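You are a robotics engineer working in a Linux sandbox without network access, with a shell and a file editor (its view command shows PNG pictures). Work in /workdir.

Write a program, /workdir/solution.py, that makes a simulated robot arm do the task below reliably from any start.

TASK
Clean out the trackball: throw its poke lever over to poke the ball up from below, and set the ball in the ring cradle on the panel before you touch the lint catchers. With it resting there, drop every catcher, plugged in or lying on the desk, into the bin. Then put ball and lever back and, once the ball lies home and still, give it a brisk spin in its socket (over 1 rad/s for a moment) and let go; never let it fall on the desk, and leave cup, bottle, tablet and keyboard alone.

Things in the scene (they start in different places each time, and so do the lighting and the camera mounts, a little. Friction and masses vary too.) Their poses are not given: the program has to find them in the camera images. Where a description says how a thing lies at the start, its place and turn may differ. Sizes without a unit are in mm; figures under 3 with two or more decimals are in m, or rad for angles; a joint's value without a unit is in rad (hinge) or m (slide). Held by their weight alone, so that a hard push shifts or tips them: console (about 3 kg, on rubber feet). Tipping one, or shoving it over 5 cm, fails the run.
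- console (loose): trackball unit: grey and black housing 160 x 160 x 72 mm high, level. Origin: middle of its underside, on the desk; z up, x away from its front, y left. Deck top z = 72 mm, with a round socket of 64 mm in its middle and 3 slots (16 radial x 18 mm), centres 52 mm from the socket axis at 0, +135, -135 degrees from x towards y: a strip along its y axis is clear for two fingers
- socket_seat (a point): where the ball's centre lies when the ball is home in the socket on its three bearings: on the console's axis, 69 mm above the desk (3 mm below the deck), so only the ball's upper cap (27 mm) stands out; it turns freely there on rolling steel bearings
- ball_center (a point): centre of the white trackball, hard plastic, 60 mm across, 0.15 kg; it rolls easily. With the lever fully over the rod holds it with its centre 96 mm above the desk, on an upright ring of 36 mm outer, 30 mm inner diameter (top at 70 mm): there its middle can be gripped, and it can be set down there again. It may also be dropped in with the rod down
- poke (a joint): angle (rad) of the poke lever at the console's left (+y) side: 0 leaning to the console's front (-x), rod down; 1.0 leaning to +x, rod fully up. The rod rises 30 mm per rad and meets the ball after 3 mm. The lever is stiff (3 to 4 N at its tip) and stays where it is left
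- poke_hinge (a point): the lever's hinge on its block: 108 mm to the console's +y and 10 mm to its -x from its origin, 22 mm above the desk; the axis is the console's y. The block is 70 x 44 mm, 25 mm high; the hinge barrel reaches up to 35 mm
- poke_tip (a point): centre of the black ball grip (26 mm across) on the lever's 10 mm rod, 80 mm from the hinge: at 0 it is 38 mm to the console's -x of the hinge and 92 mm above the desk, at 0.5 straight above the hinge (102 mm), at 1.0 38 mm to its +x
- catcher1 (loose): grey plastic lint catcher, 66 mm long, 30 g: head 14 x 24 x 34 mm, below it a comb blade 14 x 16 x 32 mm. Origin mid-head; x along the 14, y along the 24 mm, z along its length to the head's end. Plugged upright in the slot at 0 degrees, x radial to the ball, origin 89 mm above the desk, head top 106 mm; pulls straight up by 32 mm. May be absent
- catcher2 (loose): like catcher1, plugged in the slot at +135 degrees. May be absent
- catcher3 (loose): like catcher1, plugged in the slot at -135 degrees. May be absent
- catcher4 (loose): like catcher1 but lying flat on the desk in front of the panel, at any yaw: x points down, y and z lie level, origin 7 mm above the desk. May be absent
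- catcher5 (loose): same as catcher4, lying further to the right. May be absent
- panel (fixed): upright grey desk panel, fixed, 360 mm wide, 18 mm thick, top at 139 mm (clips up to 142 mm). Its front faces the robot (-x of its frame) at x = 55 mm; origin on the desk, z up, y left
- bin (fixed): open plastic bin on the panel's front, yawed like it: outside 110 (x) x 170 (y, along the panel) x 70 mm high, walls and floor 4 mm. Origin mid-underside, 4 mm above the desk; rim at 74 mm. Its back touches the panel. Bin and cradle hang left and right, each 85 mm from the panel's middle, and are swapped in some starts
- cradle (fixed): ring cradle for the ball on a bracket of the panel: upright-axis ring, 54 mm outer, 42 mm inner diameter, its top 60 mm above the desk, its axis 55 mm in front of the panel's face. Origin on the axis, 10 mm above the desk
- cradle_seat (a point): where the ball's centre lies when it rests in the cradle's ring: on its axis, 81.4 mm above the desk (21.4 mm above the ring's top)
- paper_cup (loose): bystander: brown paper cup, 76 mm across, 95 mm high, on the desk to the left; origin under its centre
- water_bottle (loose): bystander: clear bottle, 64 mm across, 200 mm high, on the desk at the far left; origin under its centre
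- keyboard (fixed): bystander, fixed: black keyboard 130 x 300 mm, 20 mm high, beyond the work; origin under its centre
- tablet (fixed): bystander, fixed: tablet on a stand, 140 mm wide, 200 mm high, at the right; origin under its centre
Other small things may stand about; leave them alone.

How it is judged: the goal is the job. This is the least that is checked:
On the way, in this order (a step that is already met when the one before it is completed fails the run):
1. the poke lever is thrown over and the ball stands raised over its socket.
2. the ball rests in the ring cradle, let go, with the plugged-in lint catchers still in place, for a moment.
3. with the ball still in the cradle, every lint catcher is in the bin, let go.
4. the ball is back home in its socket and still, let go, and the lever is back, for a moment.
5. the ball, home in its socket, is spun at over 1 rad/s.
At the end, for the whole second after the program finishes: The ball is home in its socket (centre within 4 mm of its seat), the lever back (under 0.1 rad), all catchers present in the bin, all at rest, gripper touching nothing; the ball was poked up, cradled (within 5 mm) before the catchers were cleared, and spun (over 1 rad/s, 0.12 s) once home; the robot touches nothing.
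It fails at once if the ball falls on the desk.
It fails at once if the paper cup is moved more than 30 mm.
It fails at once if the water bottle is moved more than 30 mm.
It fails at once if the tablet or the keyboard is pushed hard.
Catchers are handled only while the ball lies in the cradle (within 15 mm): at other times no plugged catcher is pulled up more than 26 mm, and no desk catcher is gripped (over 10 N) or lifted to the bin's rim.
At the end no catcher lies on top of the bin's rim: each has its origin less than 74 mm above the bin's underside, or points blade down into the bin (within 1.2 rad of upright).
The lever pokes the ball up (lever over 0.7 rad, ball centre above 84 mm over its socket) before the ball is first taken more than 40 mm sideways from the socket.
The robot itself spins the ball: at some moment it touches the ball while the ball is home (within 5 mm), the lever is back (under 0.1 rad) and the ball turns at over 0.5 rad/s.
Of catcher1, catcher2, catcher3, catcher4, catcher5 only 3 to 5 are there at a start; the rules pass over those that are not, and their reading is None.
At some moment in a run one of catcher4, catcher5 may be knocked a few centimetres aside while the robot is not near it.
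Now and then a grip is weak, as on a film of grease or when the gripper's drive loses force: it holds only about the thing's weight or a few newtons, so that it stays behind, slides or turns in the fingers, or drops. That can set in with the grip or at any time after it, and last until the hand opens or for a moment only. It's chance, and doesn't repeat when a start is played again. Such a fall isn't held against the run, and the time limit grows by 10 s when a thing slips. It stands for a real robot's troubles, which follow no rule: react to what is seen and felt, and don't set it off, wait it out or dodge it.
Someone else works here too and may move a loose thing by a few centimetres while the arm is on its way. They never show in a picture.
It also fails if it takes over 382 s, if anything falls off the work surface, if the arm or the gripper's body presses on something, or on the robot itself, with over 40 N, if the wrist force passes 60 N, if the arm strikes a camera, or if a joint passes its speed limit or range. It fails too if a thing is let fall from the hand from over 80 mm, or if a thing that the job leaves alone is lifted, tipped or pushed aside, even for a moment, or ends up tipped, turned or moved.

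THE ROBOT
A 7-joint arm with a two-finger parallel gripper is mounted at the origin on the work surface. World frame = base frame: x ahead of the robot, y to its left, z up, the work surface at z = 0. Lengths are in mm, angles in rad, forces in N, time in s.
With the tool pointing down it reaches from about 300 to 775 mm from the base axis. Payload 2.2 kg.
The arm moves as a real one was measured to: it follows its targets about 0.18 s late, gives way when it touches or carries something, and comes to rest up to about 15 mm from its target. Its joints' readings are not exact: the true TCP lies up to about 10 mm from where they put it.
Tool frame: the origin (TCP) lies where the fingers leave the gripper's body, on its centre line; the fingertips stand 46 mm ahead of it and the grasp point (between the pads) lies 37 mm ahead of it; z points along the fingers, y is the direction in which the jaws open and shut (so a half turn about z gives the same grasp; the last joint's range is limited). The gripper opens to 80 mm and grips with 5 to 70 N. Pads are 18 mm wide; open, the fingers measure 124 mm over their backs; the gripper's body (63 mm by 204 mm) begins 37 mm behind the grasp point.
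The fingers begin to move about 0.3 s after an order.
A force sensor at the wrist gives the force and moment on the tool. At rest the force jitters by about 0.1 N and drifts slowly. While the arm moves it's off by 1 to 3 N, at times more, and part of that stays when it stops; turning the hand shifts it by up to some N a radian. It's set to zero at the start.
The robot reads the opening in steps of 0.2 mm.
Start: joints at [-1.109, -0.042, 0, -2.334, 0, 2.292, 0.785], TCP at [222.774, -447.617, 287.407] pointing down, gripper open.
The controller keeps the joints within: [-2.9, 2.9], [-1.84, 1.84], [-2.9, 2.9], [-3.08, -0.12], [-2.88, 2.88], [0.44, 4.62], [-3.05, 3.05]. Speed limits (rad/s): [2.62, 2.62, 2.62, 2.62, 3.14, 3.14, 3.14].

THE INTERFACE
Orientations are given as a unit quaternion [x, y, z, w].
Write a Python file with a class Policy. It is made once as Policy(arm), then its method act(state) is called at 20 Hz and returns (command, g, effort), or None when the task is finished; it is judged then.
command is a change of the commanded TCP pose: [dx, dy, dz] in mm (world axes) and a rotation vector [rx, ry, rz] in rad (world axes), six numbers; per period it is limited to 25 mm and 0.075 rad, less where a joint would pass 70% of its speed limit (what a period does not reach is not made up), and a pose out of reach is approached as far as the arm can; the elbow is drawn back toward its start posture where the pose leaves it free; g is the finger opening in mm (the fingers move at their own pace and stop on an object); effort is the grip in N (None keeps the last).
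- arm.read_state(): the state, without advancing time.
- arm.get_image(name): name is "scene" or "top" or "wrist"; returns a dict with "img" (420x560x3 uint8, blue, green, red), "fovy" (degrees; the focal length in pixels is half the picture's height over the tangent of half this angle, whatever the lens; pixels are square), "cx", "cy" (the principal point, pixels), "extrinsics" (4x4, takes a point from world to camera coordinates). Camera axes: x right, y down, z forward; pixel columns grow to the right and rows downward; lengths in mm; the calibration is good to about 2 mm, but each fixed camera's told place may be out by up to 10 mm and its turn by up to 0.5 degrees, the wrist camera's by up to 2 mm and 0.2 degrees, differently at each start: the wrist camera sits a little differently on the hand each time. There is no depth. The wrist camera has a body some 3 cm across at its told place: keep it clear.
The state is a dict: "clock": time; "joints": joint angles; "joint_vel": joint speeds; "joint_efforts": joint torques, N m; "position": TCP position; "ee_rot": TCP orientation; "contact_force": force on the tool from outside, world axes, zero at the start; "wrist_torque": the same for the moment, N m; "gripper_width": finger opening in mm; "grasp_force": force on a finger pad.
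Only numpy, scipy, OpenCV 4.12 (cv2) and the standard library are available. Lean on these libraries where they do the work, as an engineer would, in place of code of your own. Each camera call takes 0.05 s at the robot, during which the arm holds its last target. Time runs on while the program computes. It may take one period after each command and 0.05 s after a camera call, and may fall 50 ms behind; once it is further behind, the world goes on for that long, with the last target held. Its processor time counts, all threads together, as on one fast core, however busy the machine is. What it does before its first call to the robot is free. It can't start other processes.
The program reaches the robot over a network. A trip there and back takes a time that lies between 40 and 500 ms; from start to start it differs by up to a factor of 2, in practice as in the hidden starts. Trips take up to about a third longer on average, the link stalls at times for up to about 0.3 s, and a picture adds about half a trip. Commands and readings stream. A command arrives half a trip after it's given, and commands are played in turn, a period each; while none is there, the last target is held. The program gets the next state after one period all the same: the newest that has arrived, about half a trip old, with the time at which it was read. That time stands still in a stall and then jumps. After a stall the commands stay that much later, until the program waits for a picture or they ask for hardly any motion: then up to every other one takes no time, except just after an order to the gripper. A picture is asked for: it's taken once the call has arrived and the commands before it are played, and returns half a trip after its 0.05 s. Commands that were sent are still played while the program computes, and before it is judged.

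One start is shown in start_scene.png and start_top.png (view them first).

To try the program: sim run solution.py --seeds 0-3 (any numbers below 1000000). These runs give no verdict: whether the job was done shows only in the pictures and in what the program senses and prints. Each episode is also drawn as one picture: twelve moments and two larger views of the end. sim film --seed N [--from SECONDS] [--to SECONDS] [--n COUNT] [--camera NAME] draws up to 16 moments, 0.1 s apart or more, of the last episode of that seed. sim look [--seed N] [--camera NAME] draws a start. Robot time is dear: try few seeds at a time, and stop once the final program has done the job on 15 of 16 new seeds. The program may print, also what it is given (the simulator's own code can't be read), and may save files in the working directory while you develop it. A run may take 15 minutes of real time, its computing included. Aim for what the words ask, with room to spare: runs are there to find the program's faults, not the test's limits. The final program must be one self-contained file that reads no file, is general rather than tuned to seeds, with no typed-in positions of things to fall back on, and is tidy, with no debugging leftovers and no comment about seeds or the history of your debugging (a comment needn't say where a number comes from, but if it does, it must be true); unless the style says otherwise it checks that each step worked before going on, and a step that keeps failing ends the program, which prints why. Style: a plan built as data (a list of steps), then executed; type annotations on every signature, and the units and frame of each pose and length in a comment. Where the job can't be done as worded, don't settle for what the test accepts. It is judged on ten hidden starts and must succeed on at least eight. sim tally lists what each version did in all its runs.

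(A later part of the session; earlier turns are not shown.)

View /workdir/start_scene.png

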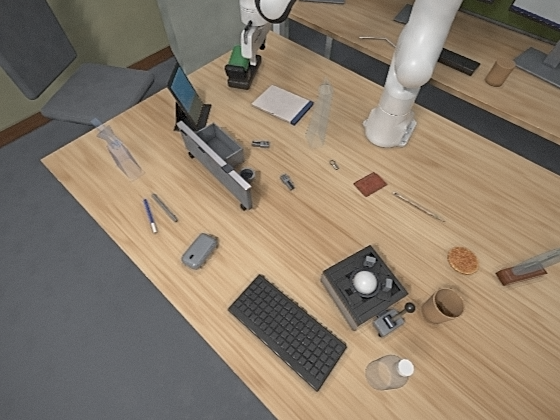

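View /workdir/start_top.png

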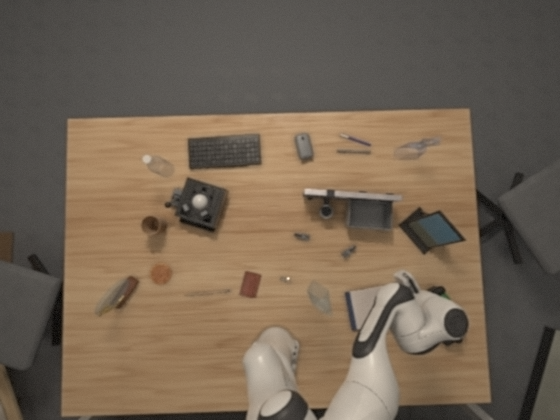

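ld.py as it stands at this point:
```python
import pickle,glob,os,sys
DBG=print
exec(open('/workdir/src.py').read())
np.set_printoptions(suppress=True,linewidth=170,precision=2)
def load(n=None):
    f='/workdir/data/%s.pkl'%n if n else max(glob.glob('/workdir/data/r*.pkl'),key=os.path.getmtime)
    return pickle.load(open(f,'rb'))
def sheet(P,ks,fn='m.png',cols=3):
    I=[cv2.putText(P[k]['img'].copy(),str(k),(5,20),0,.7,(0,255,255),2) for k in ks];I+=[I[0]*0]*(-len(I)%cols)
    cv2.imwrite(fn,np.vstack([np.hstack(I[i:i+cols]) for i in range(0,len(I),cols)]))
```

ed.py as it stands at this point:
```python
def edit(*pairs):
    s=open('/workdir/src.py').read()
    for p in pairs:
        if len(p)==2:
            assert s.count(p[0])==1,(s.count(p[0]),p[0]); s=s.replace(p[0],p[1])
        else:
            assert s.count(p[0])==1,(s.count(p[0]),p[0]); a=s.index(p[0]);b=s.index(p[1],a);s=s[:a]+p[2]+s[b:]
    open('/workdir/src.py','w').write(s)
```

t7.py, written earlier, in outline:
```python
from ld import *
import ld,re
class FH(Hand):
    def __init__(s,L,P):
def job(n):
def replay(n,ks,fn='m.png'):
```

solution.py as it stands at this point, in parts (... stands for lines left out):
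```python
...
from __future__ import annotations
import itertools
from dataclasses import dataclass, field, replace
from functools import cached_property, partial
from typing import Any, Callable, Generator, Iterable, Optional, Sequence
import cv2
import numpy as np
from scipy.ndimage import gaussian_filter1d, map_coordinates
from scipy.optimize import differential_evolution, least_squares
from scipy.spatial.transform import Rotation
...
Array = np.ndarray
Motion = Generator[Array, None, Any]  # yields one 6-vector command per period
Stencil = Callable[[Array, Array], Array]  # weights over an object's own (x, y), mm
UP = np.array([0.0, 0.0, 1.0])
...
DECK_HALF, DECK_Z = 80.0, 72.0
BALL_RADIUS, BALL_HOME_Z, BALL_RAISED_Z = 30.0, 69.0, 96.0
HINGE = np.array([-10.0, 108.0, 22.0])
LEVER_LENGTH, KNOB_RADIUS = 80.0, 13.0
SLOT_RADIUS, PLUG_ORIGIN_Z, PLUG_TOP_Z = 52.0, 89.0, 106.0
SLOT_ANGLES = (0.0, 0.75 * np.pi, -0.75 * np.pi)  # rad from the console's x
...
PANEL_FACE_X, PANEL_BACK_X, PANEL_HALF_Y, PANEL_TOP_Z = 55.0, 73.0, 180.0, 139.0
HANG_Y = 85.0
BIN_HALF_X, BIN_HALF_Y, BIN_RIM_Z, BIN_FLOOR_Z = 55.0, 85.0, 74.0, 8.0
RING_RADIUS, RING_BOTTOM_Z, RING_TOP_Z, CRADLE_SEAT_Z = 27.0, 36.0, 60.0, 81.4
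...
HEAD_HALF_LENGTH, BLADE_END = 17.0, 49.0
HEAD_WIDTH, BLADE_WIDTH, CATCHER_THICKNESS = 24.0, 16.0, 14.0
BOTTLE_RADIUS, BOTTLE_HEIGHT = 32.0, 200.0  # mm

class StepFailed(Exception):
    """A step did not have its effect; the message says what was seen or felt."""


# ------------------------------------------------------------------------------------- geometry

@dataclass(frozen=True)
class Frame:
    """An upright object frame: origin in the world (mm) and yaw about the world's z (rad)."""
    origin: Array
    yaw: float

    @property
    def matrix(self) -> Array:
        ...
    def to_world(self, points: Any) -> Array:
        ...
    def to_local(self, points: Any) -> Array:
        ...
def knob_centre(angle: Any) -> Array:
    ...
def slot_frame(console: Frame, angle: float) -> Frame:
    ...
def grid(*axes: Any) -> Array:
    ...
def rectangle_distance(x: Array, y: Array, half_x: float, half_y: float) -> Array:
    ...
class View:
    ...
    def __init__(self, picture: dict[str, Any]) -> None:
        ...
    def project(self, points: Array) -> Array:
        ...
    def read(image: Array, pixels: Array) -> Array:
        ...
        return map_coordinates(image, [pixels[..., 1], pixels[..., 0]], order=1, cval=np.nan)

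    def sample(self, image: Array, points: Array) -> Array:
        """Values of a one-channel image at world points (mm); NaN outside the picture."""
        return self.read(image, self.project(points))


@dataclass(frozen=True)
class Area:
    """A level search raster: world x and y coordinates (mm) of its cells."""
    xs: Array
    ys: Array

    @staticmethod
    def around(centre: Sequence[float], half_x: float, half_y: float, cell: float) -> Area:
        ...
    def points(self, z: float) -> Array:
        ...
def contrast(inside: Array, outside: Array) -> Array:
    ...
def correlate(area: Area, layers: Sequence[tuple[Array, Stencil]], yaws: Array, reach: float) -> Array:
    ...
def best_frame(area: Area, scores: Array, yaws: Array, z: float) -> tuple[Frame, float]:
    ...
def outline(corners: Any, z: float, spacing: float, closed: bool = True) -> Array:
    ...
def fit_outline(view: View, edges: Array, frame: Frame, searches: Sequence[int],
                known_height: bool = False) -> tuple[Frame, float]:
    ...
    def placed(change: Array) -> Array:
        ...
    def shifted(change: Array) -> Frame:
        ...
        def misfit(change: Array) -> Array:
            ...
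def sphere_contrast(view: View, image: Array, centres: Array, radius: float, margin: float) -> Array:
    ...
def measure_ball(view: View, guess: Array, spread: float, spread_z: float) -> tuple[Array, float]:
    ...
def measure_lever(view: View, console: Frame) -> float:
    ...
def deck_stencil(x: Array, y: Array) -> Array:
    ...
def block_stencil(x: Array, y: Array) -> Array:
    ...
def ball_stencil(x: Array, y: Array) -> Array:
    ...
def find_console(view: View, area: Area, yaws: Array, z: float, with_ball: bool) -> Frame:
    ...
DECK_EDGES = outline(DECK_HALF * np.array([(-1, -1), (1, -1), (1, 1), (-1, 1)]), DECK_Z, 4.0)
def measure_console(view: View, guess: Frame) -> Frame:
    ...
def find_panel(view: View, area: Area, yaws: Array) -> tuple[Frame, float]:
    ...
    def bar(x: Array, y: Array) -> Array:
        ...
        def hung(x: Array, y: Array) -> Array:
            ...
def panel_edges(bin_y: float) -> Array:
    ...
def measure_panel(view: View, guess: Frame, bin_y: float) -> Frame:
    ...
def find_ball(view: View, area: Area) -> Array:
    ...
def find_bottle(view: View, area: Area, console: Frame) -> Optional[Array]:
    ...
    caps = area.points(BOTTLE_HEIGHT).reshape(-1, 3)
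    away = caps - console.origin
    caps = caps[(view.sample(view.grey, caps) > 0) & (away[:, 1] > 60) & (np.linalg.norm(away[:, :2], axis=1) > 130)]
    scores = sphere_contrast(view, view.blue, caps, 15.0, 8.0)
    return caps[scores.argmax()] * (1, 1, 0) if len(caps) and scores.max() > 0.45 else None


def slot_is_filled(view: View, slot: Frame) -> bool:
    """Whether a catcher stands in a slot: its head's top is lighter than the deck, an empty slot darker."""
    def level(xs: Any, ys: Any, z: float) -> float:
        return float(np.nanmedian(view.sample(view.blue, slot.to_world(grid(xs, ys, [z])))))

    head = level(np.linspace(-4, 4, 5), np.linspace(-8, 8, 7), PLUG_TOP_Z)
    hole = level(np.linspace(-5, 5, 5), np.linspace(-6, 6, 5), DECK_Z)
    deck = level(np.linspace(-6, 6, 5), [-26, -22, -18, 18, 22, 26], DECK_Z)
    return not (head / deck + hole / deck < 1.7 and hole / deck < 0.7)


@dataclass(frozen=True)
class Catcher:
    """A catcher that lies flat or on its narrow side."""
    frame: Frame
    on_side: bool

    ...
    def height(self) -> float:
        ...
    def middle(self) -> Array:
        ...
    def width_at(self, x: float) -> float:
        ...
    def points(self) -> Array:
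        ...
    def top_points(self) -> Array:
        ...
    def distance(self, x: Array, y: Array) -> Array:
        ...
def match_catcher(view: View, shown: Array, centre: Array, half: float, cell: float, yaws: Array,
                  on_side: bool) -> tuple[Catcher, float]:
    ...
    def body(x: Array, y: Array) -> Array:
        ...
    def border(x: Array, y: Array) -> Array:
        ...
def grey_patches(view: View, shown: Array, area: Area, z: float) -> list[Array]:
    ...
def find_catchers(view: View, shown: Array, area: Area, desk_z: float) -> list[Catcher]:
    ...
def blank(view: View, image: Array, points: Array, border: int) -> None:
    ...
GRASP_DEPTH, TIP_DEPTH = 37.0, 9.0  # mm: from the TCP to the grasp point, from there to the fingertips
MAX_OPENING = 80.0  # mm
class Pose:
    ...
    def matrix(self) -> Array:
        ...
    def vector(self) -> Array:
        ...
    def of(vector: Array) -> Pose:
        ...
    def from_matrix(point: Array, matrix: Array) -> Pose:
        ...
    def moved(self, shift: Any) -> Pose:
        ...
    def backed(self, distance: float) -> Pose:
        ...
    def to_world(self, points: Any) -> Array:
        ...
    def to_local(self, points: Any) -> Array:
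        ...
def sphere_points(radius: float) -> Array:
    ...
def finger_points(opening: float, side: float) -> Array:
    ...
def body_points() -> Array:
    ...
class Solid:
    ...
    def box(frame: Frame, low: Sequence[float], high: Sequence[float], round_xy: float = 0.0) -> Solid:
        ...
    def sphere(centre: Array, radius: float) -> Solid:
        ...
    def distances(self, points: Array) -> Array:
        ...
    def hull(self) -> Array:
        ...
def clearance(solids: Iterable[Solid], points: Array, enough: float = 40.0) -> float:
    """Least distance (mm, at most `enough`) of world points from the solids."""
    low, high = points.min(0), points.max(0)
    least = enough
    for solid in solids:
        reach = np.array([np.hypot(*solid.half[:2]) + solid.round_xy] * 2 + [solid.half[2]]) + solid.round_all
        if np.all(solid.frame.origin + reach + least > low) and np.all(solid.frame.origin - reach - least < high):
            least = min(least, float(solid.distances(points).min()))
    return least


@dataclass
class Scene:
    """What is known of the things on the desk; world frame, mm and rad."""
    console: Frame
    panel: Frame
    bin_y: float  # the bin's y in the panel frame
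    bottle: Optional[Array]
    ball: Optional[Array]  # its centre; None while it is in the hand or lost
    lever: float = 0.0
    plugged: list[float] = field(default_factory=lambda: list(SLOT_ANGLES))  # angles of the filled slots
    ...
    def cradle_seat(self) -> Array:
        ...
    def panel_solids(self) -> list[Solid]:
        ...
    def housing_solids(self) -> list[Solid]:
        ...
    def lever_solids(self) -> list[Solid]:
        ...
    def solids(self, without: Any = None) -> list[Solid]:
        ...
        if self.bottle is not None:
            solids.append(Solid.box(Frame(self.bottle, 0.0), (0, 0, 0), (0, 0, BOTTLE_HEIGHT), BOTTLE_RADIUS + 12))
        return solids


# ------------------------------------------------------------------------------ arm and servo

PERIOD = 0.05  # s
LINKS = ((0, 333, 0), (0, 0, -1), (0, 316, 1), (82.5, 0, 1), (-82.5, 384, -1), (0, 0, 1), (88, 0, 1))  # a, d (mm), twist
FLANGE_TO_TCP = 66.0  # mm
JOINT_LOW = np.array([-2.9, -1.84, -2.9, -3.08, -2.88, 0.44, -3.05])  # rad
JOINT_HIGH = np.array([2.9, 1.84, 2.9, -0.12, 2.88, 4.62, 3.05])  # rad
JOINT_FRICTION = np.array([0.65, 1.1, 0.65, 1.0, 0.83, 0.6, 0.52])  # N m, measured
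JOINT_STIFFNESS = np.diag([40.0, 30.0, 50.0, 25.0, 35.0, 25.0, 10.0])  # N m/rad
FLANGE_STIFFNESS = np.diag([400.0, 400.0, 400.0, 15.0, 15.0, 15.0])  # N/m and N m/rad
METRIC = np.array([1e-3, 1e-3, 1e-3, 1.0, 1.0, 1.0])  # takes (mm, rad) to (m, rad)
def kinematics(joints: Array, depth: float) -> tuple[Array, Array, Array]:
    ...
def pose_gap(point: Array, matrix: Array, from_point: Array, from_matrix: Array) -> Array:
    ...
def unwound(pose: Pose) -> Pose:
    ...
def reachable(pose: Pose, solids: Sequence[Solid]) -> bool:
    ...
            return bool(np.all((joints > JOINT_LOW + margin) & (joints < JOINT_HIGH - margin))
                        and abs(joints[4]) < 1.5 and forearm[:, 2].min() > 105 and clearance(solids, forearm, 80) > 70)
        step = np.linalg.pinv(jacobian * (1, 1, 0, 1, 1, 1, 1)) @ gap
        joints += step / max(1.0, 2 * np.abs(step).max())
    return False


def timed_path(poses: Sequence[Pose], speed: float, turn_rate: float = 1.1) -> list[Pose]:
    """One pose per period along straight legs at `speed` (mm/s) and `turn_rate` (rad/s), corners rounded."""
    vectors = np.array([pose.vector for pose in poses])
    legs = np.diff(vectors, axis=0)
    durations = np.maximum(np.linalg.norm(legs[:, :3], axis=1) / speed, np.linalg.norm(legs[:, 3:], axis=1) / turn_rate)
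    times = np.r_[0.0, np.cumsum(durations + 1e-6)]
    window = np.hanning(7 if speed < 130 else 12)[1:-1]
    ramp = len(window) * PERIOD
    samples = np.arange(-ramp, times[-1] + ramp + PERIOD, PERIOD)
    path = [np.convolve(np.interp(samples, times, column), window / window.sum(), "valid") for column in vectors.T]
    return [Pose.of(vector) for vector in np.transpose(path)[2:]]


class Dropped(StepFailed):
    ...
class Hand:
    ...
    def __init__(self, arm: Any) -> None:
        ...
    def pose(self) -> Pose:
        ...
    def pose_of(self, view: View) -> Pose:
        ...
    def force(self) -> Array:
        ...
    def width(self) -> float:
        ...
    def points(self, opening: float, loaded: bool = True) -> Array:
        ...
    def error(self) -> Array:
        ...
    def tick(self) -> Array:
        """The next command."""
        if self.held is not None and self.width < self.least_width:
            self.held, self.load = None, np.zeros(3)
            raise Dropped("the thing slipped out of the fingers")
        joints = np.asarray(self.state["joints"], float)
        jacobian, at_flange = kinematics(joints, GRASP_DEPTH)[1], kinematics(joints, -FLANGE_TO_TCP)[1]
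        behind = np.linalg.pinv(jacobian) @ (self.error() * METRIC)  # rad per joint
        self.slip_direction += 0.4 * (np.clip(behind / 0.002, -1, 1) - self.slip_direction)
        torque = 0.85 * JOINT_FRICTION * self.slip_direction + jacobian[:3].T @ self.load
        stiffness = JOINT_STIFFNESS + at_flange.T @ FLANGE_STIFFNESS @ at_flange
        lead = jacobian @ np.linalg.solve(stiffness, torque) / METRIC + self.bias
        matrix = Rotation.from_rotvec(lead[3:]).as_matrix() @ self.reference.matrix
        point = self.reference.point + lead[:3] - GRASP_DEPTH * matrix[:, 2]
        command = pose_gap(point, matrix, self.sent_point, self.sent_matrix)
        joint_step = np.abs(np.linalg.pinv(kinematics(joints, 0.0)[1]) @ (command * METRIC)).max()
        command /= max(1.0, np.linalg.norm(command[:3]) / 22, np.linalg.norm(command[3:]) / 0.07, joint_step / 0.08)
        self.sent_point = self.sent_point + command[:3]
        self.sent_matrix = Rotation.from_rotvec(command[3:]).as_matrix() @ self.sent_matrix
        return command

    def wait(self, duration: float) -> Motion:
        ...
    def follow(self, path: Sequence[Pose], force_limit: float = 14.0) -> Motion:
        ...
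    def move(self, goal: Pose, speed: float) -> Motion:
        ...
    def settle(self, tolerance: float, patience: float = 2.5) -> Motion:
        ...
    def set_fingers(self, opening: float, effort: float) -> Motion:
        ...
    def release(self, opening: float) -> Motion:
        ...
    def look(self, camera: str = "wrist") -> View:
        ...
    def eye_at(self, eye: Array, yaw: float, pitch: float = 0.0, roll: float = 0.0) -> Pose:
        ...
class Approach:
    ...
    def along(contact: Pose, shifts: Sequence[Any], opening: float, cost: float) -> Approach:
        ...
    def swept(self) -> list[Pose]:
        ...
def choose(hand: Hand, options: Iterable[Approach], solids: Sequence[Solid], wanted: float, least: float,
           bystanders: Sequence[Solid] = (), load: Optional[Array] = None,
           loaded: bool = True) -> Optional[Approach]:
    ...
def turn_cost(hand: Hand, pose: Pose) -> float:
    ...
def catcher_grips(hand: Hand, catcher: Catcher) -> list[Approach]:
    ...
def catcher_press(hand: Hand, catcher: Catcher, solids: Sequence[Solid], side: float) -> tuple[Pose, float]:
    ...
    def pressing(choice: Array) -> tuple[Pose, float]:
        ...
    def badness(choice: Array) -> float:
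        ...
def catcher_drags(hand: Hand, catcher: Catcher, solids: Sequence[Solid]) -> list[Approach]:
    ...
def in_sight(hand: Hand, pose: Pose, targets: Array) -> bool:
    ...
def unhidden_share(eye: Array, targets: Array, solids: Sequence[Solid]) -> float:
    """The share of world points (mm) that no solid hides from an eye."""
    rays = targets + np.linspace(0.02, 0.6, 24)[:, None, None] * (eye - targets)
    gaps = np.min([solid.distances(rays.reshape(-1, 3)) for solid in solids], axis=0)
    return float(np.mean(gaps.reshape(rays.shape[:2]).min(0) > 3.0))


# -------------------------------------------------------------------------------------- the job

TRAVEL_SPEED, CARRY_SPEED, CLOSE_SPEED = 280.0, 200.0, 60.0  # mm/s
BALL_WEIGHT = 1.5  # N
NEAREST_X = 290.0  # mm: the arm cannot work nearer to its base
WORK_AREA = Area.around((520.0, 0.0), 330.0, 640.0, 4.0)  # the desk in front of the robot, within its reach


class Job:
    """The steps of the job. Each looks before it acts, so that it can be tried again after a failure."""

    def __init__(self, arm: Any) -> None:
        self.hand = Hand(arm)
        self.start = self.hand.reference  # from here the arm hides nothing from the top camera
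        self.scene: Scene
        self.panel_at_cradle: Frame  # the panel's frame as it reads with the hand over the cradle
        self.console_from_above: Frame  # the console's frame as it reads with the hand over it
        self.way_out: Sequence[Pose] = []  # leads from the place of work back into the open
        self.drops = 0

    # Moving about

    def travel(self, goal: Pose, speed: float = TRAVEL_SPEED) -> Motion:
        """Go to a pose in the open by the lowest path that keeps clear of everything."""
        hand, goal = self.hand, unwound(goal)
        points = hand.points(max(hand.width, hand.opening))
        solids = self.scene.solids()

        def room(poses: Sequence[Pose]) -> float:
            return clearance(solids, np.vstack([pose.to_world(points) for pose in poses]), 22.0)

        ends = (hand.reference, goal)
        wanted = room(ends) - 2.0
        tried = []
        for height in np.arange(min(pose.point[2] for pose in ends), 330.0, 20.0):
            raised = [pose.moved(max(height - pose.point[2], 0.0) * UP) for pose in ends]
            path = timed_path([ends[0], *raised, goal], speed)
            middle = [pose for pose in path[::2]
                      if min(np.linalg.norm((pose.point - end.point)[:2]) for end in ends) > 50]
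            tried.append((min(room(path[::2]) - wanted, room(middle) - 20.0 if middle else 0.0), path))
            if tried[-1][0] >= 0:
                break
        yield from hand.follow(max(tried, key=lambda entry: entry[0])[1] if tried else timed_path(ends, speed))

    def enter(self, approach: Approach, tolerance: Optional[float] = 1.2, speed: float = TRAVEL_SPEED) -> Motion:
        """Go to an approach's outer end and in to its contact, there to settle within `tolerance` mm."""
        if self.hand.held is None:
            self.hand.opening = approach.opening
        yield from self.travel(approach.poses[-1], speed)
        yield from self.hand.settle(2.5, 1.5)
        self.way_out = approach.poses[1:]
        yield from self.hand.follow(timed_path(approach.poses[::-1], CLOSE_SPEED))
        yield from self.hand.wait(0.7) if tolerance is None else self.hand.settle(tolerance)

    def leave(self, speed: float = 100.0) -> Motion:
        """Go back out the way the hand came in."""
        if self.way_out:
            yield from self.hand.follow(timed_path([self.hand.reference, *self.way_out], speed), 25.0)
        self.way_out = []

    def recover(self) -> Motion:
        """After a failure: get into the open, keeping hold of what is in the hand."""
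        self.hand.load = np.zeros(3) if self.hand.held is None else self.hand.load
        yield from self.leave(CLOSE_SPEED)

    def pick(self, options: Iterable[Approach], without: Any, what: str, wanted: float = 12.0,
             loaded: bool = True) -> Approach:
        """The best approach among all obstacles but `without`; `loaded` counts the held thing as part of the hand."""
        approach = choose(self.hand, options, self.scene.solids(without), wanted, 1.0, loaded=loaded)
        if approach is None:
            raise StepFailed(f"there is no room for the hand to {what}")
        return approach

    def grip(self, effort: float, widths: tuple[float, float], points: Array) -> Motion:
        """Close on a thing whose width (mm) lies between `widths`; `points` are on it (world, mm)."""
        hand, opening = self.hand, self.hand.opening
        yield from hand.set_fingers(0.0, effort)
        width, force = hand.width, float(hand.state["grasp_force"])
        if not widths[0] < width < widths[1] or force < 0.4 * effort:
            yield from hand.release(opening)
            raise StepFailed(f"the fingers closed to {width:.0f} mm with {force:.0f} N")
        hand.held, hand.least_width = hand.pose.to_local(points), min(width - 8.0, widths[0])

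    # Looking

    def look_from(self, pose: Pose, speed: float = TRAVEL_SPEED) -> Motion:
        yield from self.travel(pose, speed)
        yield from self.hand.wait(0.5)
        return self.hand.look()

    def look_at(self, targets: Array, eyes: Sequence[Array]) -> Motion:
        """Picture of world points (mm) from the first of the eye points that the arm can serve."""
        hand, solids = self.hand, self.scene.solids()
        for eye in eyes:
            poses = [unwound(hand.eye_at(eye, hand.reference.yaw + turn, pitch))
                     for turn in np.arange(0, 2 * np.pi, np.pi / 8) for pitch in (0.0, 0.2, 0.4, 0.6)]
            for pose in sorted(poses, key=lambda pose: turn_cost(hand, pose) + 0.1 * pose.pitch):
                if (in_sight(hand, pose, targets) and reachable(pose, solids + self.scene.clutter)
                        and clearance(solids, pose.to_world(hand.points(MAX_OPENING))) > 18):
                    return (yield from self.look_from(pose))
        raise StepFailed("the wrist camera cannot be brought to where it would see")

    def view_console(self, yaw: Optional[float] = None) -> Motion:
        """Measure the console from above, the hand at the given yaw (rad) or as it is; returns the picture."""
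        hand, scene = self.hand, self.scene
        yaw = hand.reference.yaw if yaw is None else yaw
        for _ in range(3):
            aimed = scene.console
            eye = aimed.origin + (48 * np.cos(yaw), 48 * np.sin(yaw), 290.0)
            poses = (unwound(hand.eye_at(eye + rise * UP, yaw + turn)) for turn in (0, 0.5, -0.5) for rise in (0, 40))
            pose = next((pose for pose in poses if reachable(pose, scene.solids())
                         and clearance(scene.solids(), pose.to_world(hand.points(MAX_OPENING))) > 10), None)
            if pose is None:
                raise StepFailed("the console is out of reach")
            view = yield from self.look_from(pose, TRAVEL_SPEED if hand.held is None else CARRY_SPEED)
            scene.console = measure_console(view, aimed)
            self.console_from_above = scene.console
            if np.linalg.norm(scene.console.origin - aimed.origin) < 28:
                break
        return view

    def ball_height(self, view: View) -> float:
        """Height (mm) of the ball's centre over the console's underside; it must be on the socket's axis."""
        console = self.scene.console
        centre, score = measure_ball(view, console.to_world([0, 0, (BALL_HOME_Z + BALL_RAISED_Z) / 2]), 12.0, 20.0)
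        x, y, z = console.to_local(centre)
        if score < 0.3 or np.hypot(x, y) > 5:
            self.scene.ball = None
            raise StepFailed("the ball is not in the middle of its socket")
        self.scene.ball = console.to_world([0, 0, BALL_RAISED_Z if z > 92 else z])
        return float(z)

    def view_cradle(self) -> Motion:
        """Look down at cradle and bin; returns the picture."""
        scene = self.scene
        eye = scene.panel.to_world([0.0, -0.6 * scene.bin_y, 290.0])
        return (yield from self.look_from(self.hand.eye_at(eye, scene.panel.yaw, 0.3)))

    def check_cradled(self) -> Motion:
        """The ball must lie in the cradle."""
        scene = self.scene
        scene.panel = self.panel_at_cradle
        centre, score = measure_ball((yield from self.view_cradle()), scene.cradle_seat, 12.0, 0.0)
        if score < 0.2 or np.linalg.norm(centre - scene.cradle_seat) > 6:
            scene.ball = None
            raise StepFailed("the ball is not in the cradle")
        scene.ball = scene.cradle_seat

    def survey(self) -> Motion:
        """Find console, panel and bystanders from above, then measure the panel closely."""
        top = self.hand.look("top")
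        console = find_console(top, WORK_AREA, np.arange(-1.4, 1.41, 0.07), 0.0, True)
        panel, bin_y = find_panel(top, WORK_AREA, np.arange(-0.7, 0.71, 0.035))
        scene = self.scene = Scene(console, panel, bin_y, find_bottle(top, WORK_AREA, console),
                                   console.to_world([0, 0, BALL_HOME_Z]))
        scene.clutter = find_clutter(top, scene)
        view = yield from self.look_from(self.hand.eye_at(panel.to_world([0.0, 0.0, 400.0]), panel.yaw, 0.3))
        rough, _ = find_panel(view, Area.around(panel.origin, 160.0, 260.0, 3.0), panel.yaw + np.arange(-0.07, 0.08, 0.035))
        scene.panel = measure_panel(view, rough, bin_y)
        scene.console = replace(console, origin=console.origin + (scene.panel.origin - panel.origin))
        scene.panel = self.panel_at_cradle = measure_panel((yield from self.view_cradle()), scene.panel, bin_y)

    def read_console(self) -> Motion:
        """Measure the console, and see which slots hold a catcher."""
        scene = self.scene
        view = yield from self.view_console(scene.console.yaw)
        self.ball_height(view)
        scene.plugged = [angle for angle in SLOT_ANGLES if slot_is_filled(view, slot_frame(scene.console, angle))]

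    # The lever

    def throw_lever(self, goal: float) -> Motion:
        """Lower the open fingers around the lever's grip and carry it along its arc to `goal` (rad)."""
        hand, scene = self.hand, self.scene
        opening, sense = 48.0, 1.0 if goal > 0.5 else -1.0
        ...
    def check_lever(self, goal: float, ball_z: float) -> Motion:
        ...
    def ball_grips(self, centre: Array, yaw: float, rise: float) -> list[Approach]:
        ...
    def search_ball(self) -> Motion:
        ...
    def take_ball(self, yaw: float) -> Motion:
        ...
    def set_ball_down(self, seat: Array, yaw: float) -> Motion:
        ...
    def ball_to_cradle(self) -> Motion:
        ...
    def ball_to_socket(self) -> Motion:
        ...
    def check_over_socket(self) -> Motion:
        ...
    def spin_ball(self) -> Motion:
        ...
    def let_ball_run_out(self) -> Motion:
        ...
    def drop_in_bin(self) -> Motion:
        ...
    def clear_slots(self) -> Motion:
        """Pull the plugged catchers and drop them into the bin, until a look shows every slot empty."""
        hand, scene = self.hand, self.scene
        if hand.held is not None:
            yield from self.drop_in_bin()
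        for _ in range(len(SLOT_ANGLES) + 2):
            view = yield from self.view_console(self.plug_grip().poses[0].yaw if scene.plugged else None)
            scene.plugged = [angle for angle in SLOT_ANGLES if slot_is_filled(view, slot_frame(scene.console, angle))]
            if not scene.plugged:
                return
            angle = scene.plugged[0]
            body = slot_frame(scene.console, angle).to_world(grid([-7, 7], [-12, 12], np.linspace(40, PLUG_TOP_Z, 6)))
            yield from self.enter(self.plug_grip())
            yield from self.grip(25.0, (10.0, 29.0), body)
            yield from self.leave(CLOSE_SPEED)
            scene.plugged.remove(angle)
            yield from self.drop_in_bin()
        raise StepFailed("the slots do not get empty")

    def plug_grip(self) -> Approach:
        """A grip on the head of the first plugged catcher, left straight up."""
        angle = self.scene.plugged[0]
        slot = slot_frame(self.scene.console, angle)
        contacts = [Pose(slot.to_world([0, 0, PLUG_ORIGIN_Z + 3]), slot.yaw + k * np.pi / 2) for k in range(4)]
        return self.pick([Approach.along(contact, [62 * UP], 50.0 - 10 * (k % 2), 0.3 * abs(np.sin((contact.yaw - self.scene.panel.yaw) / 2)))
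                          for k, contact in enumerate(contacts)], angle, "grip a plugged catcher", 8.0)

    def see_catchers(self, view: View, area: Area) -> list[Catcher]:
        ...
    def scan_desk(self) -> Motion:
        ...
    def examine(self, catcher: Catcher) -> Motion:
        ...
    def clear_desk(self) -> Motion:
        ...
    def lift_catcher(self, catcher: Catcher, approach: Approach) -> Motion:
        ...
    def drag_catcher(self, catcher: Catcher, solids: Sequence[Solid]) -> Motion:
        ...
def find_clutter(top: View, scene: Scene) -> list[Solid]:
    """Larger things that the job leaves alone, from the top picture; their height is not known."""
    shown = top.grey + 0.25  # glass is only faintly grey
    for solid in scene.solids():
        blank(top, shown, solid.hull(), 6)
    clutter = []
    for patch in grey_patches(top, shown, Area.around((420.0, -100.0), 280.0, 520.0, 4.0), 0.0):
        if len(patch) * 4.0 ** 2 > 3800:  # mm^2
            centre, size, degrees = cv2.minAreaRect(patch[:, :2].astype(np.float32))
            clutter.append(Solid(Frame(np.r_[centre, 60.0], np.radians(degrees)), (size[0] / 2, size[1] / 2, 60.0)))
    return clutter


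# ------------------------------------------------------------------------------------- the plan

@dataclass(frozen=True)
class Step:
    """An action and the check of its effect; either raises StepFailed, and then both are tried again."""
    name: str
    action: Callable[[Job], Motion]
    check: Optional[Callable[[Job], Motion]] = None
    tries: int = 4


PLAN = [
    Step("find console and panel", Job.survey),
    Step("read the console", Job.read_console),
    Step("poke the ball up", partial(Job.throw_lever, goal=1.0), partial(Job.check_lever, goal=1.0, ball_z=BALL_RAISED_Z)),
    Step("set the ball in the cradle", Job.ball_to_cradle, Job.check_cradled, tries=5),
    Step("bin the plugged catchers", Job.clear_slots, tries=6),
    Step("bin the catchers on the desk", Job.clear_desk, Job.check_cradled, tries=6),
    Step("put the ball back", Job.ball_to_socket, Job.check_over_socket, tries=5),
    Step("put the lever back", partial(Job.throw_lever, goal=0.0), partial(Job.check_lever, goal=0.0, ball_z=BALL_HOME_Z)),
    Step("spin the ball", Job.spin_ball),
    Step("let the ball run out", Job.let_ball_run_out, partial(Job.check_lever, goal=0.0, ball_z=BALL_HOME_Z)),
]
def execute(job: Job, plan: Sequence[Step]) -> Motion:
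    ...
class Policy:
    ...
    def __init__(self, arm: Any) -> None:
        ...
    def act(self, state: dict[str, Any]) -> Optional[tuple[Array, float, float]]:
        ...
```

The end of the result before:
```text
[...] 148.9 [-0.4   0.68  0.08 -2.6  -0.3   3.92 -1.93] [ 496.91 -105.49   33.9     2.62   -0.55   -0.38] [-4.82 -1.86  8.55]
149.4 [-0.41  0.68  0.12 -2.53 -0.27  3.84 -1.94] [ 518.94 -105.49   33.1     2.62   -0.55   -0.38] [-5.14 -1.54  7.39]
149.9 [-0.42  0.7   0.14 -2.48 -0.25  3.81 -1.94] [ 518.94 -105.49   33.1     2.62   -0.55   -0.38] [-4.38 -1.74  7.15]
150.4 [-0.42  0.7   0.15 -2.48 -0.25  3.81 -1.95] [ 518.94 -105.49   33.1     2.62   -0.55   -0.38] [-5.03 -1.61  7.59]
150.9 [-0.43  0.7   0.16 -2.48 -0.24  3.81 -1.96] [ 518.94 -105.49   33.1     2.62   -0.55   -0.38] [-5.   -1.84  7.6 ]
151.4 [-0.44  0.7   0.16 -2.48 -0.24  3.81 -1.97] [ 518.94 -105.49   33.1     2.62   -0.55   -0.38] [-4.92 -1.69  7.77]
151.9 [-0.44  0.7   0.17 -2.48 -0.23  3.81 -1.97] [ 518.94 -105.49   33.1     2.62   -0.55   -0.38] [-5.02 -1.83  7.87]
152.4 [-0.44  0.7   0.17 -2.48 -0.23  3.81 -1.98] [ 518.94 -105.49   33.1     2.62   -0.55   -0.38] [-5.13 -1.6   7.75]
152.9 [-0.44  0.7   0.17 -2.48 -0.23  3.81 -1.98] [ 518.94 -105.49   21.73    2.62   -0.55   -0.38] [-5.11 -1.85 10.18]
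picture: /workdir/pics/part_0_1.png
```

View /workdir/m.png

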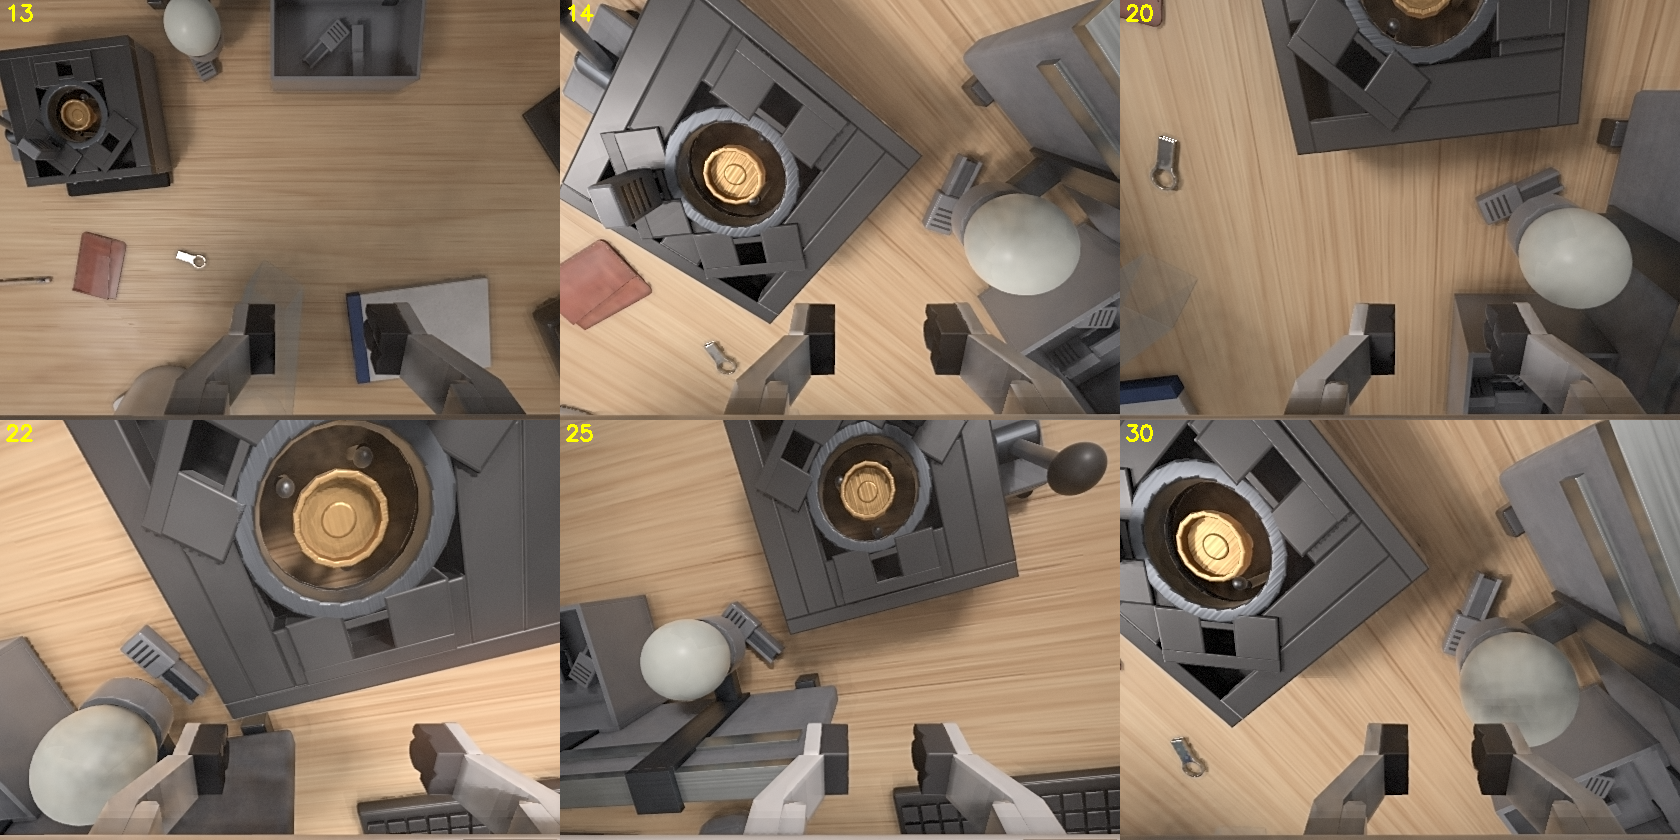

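```bash
cd /workdir; grep -B2 -A2 ^slot $(ls -t data/r*.txt|head -1) | grep -v choose; python3 -c "
from ld import *
L,P=load();I=[cv2.resize(P[k]['img'][20:300,130:450],None,fx=2.5,fy=2.5,interpolation=2) for k in (4,9,10)]
cv2.imwrite('m.png',np.hstack(I))"; grep -h ^slot data/r*.txt | sort -k2 -n | awk '{printf "(%s %s) ",$2,$3}'
```

View /workdir/m.png

```text
console 7.1 [464.7  56.4   2.5] 0.116
ball [-0.3  0.4 71.5] 0.75
slot 0.42 0.4
slot 1.34 0.5
slot 2.01 0.94
   7.1 s  done: read the console
pic 5 wrist 8.4
--
pic 9 wrist 41.8
console 41.8 [466.8  56.5   2.7] 0.116
slot 0.57 0.36
slot 1.32 0.35
slot 2.28 0.96
settle 43.8 7 [-0.  -0.9  0.5] [-0.002 -0.001 -0.002] [ 1.4 -0.8  4.2] [0.4 0.4 0.2]
--
pic 10 wrist 57.5
console 57.6 [465.   56.2   2.5] 0.116
slot 0.39 0.37
slot 1.3 0.36
slot 0.99 0.34
  57.6 s  done: bin the plugged catchers
pic 11 wrist 59.9
(0.21 0.07) (0.21 0.18) (0.23 0.18) (0.23 0.19) (0.25 0.24) (0.27 0.18) (0.28 0.14) (0.29 0.07) (0.3 0.21) (0.31 0.18) (0.39 0.08) (0.39 0.37) (0.42 0.13) (0.42 0.4) (0.54 0.19) (0.57 0.36) (0.58 0.1) (0.61 0.1) (0.69 0.15) (0.8 0.17) (0.88 0.13) (0.95 0.12) (0.95 0.15) (0.96 0.11) (0.96 0.15) (0.98 0.06) (0.99 0.09) (0.99 0.34) (1.03 0.08) (1.3 0.36) (1.32 0.35) (1.34 0.5) (1.48 0.34) (1.59 0.65) (1.6 0.38) (1.61 0.46) (1.72 0.75) (1.73 0.72) (1.73 0.72) (1.73 0.74) (1.75 0.48) (1.75 0.55) (1.76 0.68) (1.85 1.21) (1.86 1.21) (1.87 1.19) (1.87 1.87) (1.92 1.91) (1.92 1.91) (1.93 1.91) (1.98 1.11) (2.0 1.22) (2.01 0.74) (2.01 0.94) (2.01 1.21) (2.06 1.0) (2.06 2.05) (2.07 0.93) (2.08 2.06) (2.08 2.09) (2.11 0.95) (2.11 2.1) (2.12 0.95) (2.12 1.23) (2.13 1.24) (2.15 0.67) (2.19 0.96) (2.22 2.23) (2.24 1.02) (2.27 1.16) (2.28 0.96) (2.41 2.41)
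```

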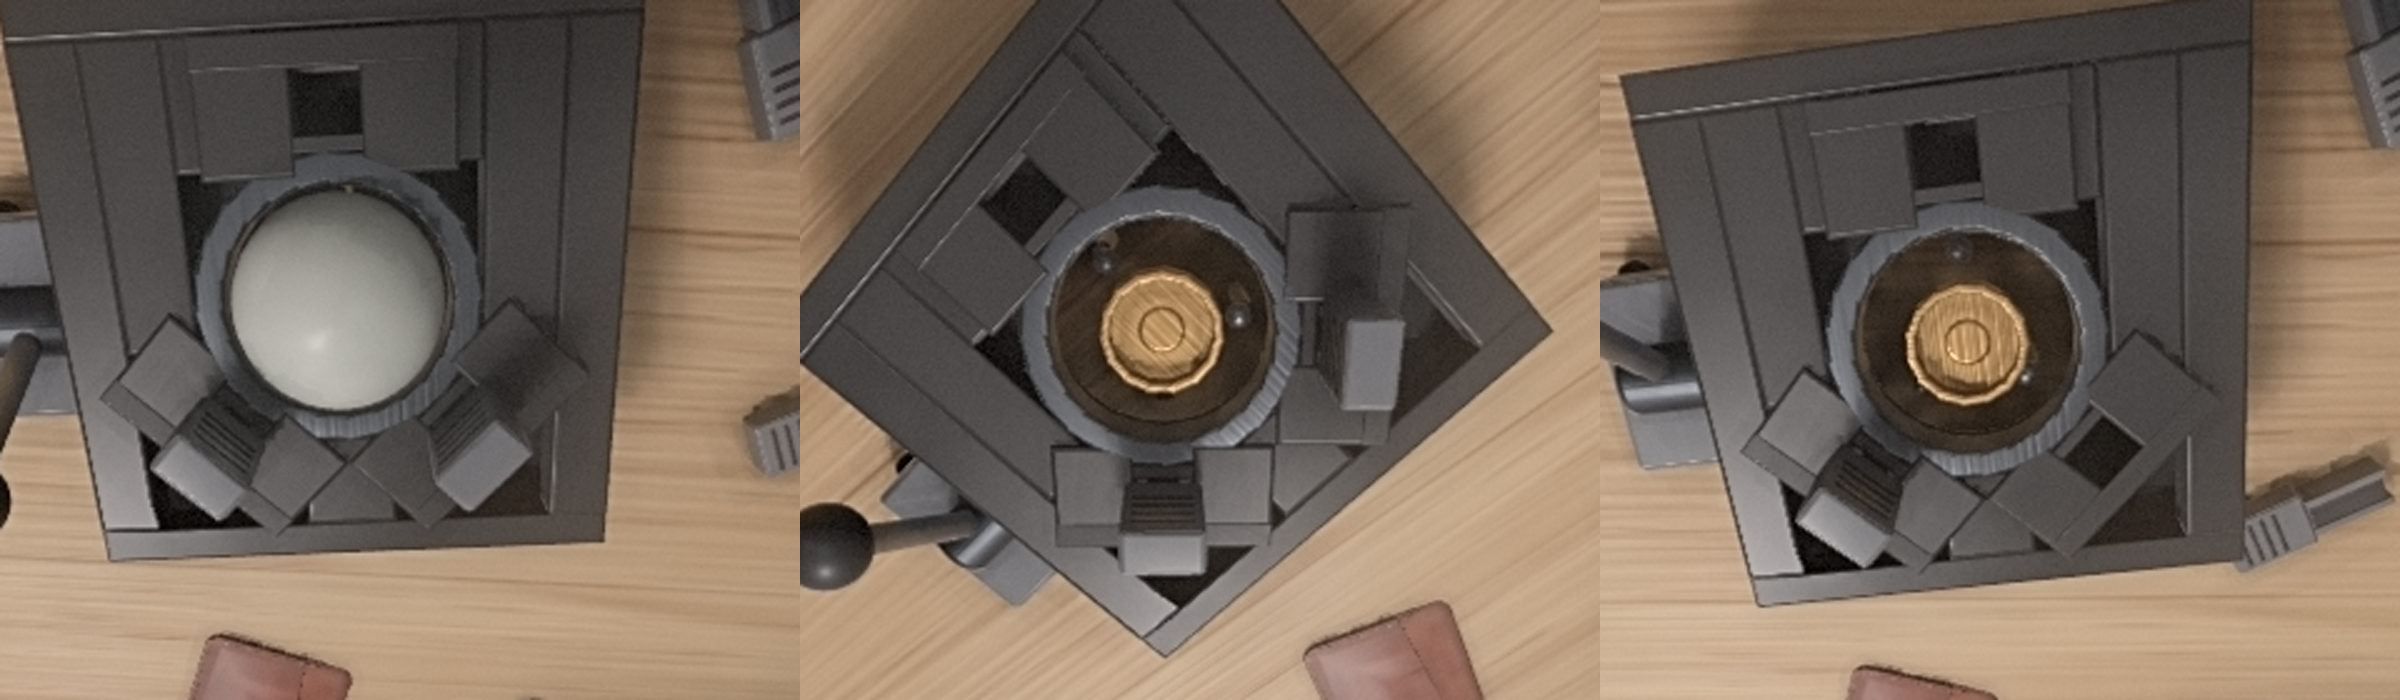

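```bash
cd /workdir; python3 - <<'E'
from ed import edit
edit(
('''def slot_is_filled''','''@dataclass(frozen=True)
class Catcher''','''def slot_is_filled(view: View, slot: Frame) -> bool:
    """Whether a catcher stands in a slot seen from straight above: a light head shows, or a black hole."""
    def level(xs: Any, ys: Any, z: float) -> float:
        return float(np.nanmedian(view.sample(view.blue, slot.to_world(grid(xs, ys, [z])))))

    middle = level(np.linspace(-4, 4, 5), np.linspace(-5, 5, 5), PLUG_ORIGIN_Z)
    deck = level(np.linspace(-6, 6, 5), [-28, -24, -20, 20, 24, 28], DECK_Z)
    DBG('slot', round(middle / deck, 2))
    return middle > 0.8 * deck


'''),
('''def timed_path(''','''    times = np.r_''','''def timed_path(poses: Sequence[Pose], speed: float) -> list[Pose]:
    """One pose per period along straight legs at up to `speed` (mm/s), with the corners rounded."""
    vectors = np.array([pose.vector for pose in poses])
    legs = np.diff(vectors, axis=0)
    durations = np.max([np.linalg.norm(legs[:, :3], axis=1) / speed, np.abs(legs[:, 3]) / TURN_RATE,
                        np.linalg.norm(legs[:, 4:], axis=1) / TILT_RATE], axis=0)
'''),
("PERIOD = 0.05  # s\n","PERIOD = 0.05  # s\nTURN_RATE, TILT_RATE = 1.1, 0.4  # rad/s; tilting takes the wrist near its singular posture\n"),
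("joint_step / 0.08","joint_step / 0.07"),
('''        yield from self.hand.settle(2.5, 1.5)
''','''        yield from self.hand.settle(2.5, 5.0)
        if np.linalg.norm(self.hand.error() * (1, 1, 1, 100, 100, 100)) > 8:
            raise StepFailed("the arm does not reach its pose")
'''),
('''    def view_console(''','''            poses = (unwound''','''    def view_console(self, yaw: float, slot: Optional[float] = None) -> Motion:
        """Measure the console from above, the hand at `yaw` (rad), on request straight over a slot.

        Returns the picture.
        """
        hand, scene = self.hand, self.scene
        for _ in range(3):
            aimed = scene.console
            if slot is None:
                eye, pitch = aimed.origin + (48 * np.cos(yaw), 48 * np.sin(yaw), 290.0), 0.0
            else:
                eye = slot_frame(aimed, slot).origin + 300 * UP
                pitch = 0.2 - 0.2 * np.cos(aimed.yaw + slot - yaw)  # keeps the whole deck in the picture
'''),
("hand.eye_at(eye + rise * UP, yaw + turn))","hand.eye_at(eye + rise * UP, yaw + turn, pitch))"),
("aimed.origin) < 28:","aimed.origin) < 15:"),
('''    def read_console''','''    # The lever''',''),
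('''    Step("read the console", Job.read_console),
''',''),
('''        """Pull the plugged catchers''','''    def plug_grip''','''        """Look into each slot; pull the catcher that stands there and drop it into the bin."""
        scene = self.scene
        while scene.plugged:
            angle = scene.plugged[0]
            if self.hand.held is None:
                view = yield from self.view_console(self.plug_grip().poses[0].yaw, angle)
                slot = slot_frame(scene.console, angle)
                if slot_is_filled(view, slot):
                    yield from self.enter(self.plug_grip())
                    yield from self.grip(25.0, (10.0, 29.0), slot.to_world(grid([-7, 7], [-12, 12], np.linspace(40, PLUG_TOP_Z, 6))))
                    yield from self.leave(CLOSE_SPEED)
            if self.hand.held is not None:
                yield from self.drop_in_bin()
            scene.plugged.pop(0)

'''),
("# angles of the filled slots","# angles of the slots not known to be empty"),
)
E
cat > t9.py <<'E'
from t7 import *
import time
J,out=replay('r5ad006',[14,16,20,22]);ld.SHOW=lambda *a:''
J,L,P,tm,T=job('r5ad006');J.hand.state=dict(J.hand.state,gripper_width=34)
for k in (14,16,20,22):
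    cat=J.see_catchers(View(P[k]),Area.around((540,-80),100,100,2.))[0];S=J.scene
    for side in (-1,1):
        pose,op=catcher_press(J.hand,cat,S.solids(),side);pts=pose.to_world(J.hand.points(op));print(pose.vector,op,clearance(S.solids(),pts),reachable(pose,S.solids()))
    choose(J.hand,catcher_drags(J.hand,cat,S.solids()),S.solids(),10,-10)
E
python3 t9.py | tail -32
```

```text
patch [548. -74.   6.] 768.0 0.44 0.57 False [533. -85.   6.] 0.46
pic 20
reg 0.39 [-3.  -3.5  0. ] 0.67 [0.2 0.6 0. ]

patch [273. -46.   6.] 196.0 -0.0 0.0 True [243. -16.   6.] 4.48
patch [538. -79.   6.] 852.0 0.54 0.64 False [531. -86.   6.] 0.52
pic 22
reg 0.44 [-3. -3.  0.] 0.52 [2.5 1.4 0. ]

patch [543. -78.   6.] 1460.0 0.76 0.93 False [532. -84.   6.] 0.52
clutter [(array([ 202., -444.,   60.]), array([176.,  62.,  60.])), (array([ 174., -172.,   60.]), array([40., 34., 60.])), (array([ 434., -598.,   60.]), array([66., 53., 60.]))]
reg 0.7 [-2.9 -2.6  0. ] 0.51 [2.1 1.6 0. ]

patch [548. -74.   6.] 728.0 0.41 0.51 False [534. -86.   6.] 0.49
[ 540.31 -111.95   32.49    0.59    0.85    0.03] 41.437961121400456 -0.9418132114824138 False
[564.96 -88.89  25.49   2.95  -0.03  -0.2 ] 37.00233863751576 -7.045346295567867 True
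reg 0.7 [-2.9 -2.7  0. ] 0.51 [2.1 1.3 0. ]

patch [548. -74.   6.] 768.0 0.44 0.57 False [533. -85.   6.] 0.46
[ 542.12 -105.76   31.76    0.64    0.83    0.09] 37.13401690834747 -0.7132435908164148 False
[560.5  -97.15  23.55   2.97   0.01  -0.21] 53.56095247465739 -6.839546666332534 True
reg 0.39 [-3.  -3.5  0. ] 0.67 [0.2 0.6 0. ]

patch [538. -79.   6.] 852.0 0.54 0.64 False [531. -86.   6.] 0.52
[ 533.63 -109.17   31.33    0.23    0.8     0.12] 35.45495566562815 -0.6604236308344709 False
[ 510.77 -129.9    22.64    2.67   -0.55   -0.32] 71.55074256683686 -0.5514262488443435 True
choose [ 510.77 -129.9    22.64    2.67   -0.55   -0.32] 71.55074256683686 2.05 room -3.1
reg 0.44 [-3. -3.  0.] 0.52 [2.5 1.4 0. ]

patch [543. -78.   6.] 1460.0 0.76 0.93 False [532. -84.   6.] 0.52
[ 535.12 -117.1    32.53    0.27    0.63    0.01] 49.893839445275134 -1.170320661533905 False
[ 518.16 -113.5    25.86    2.7    -0.56   -0.37] 40.88797999782198 1.068766190506068 False
```

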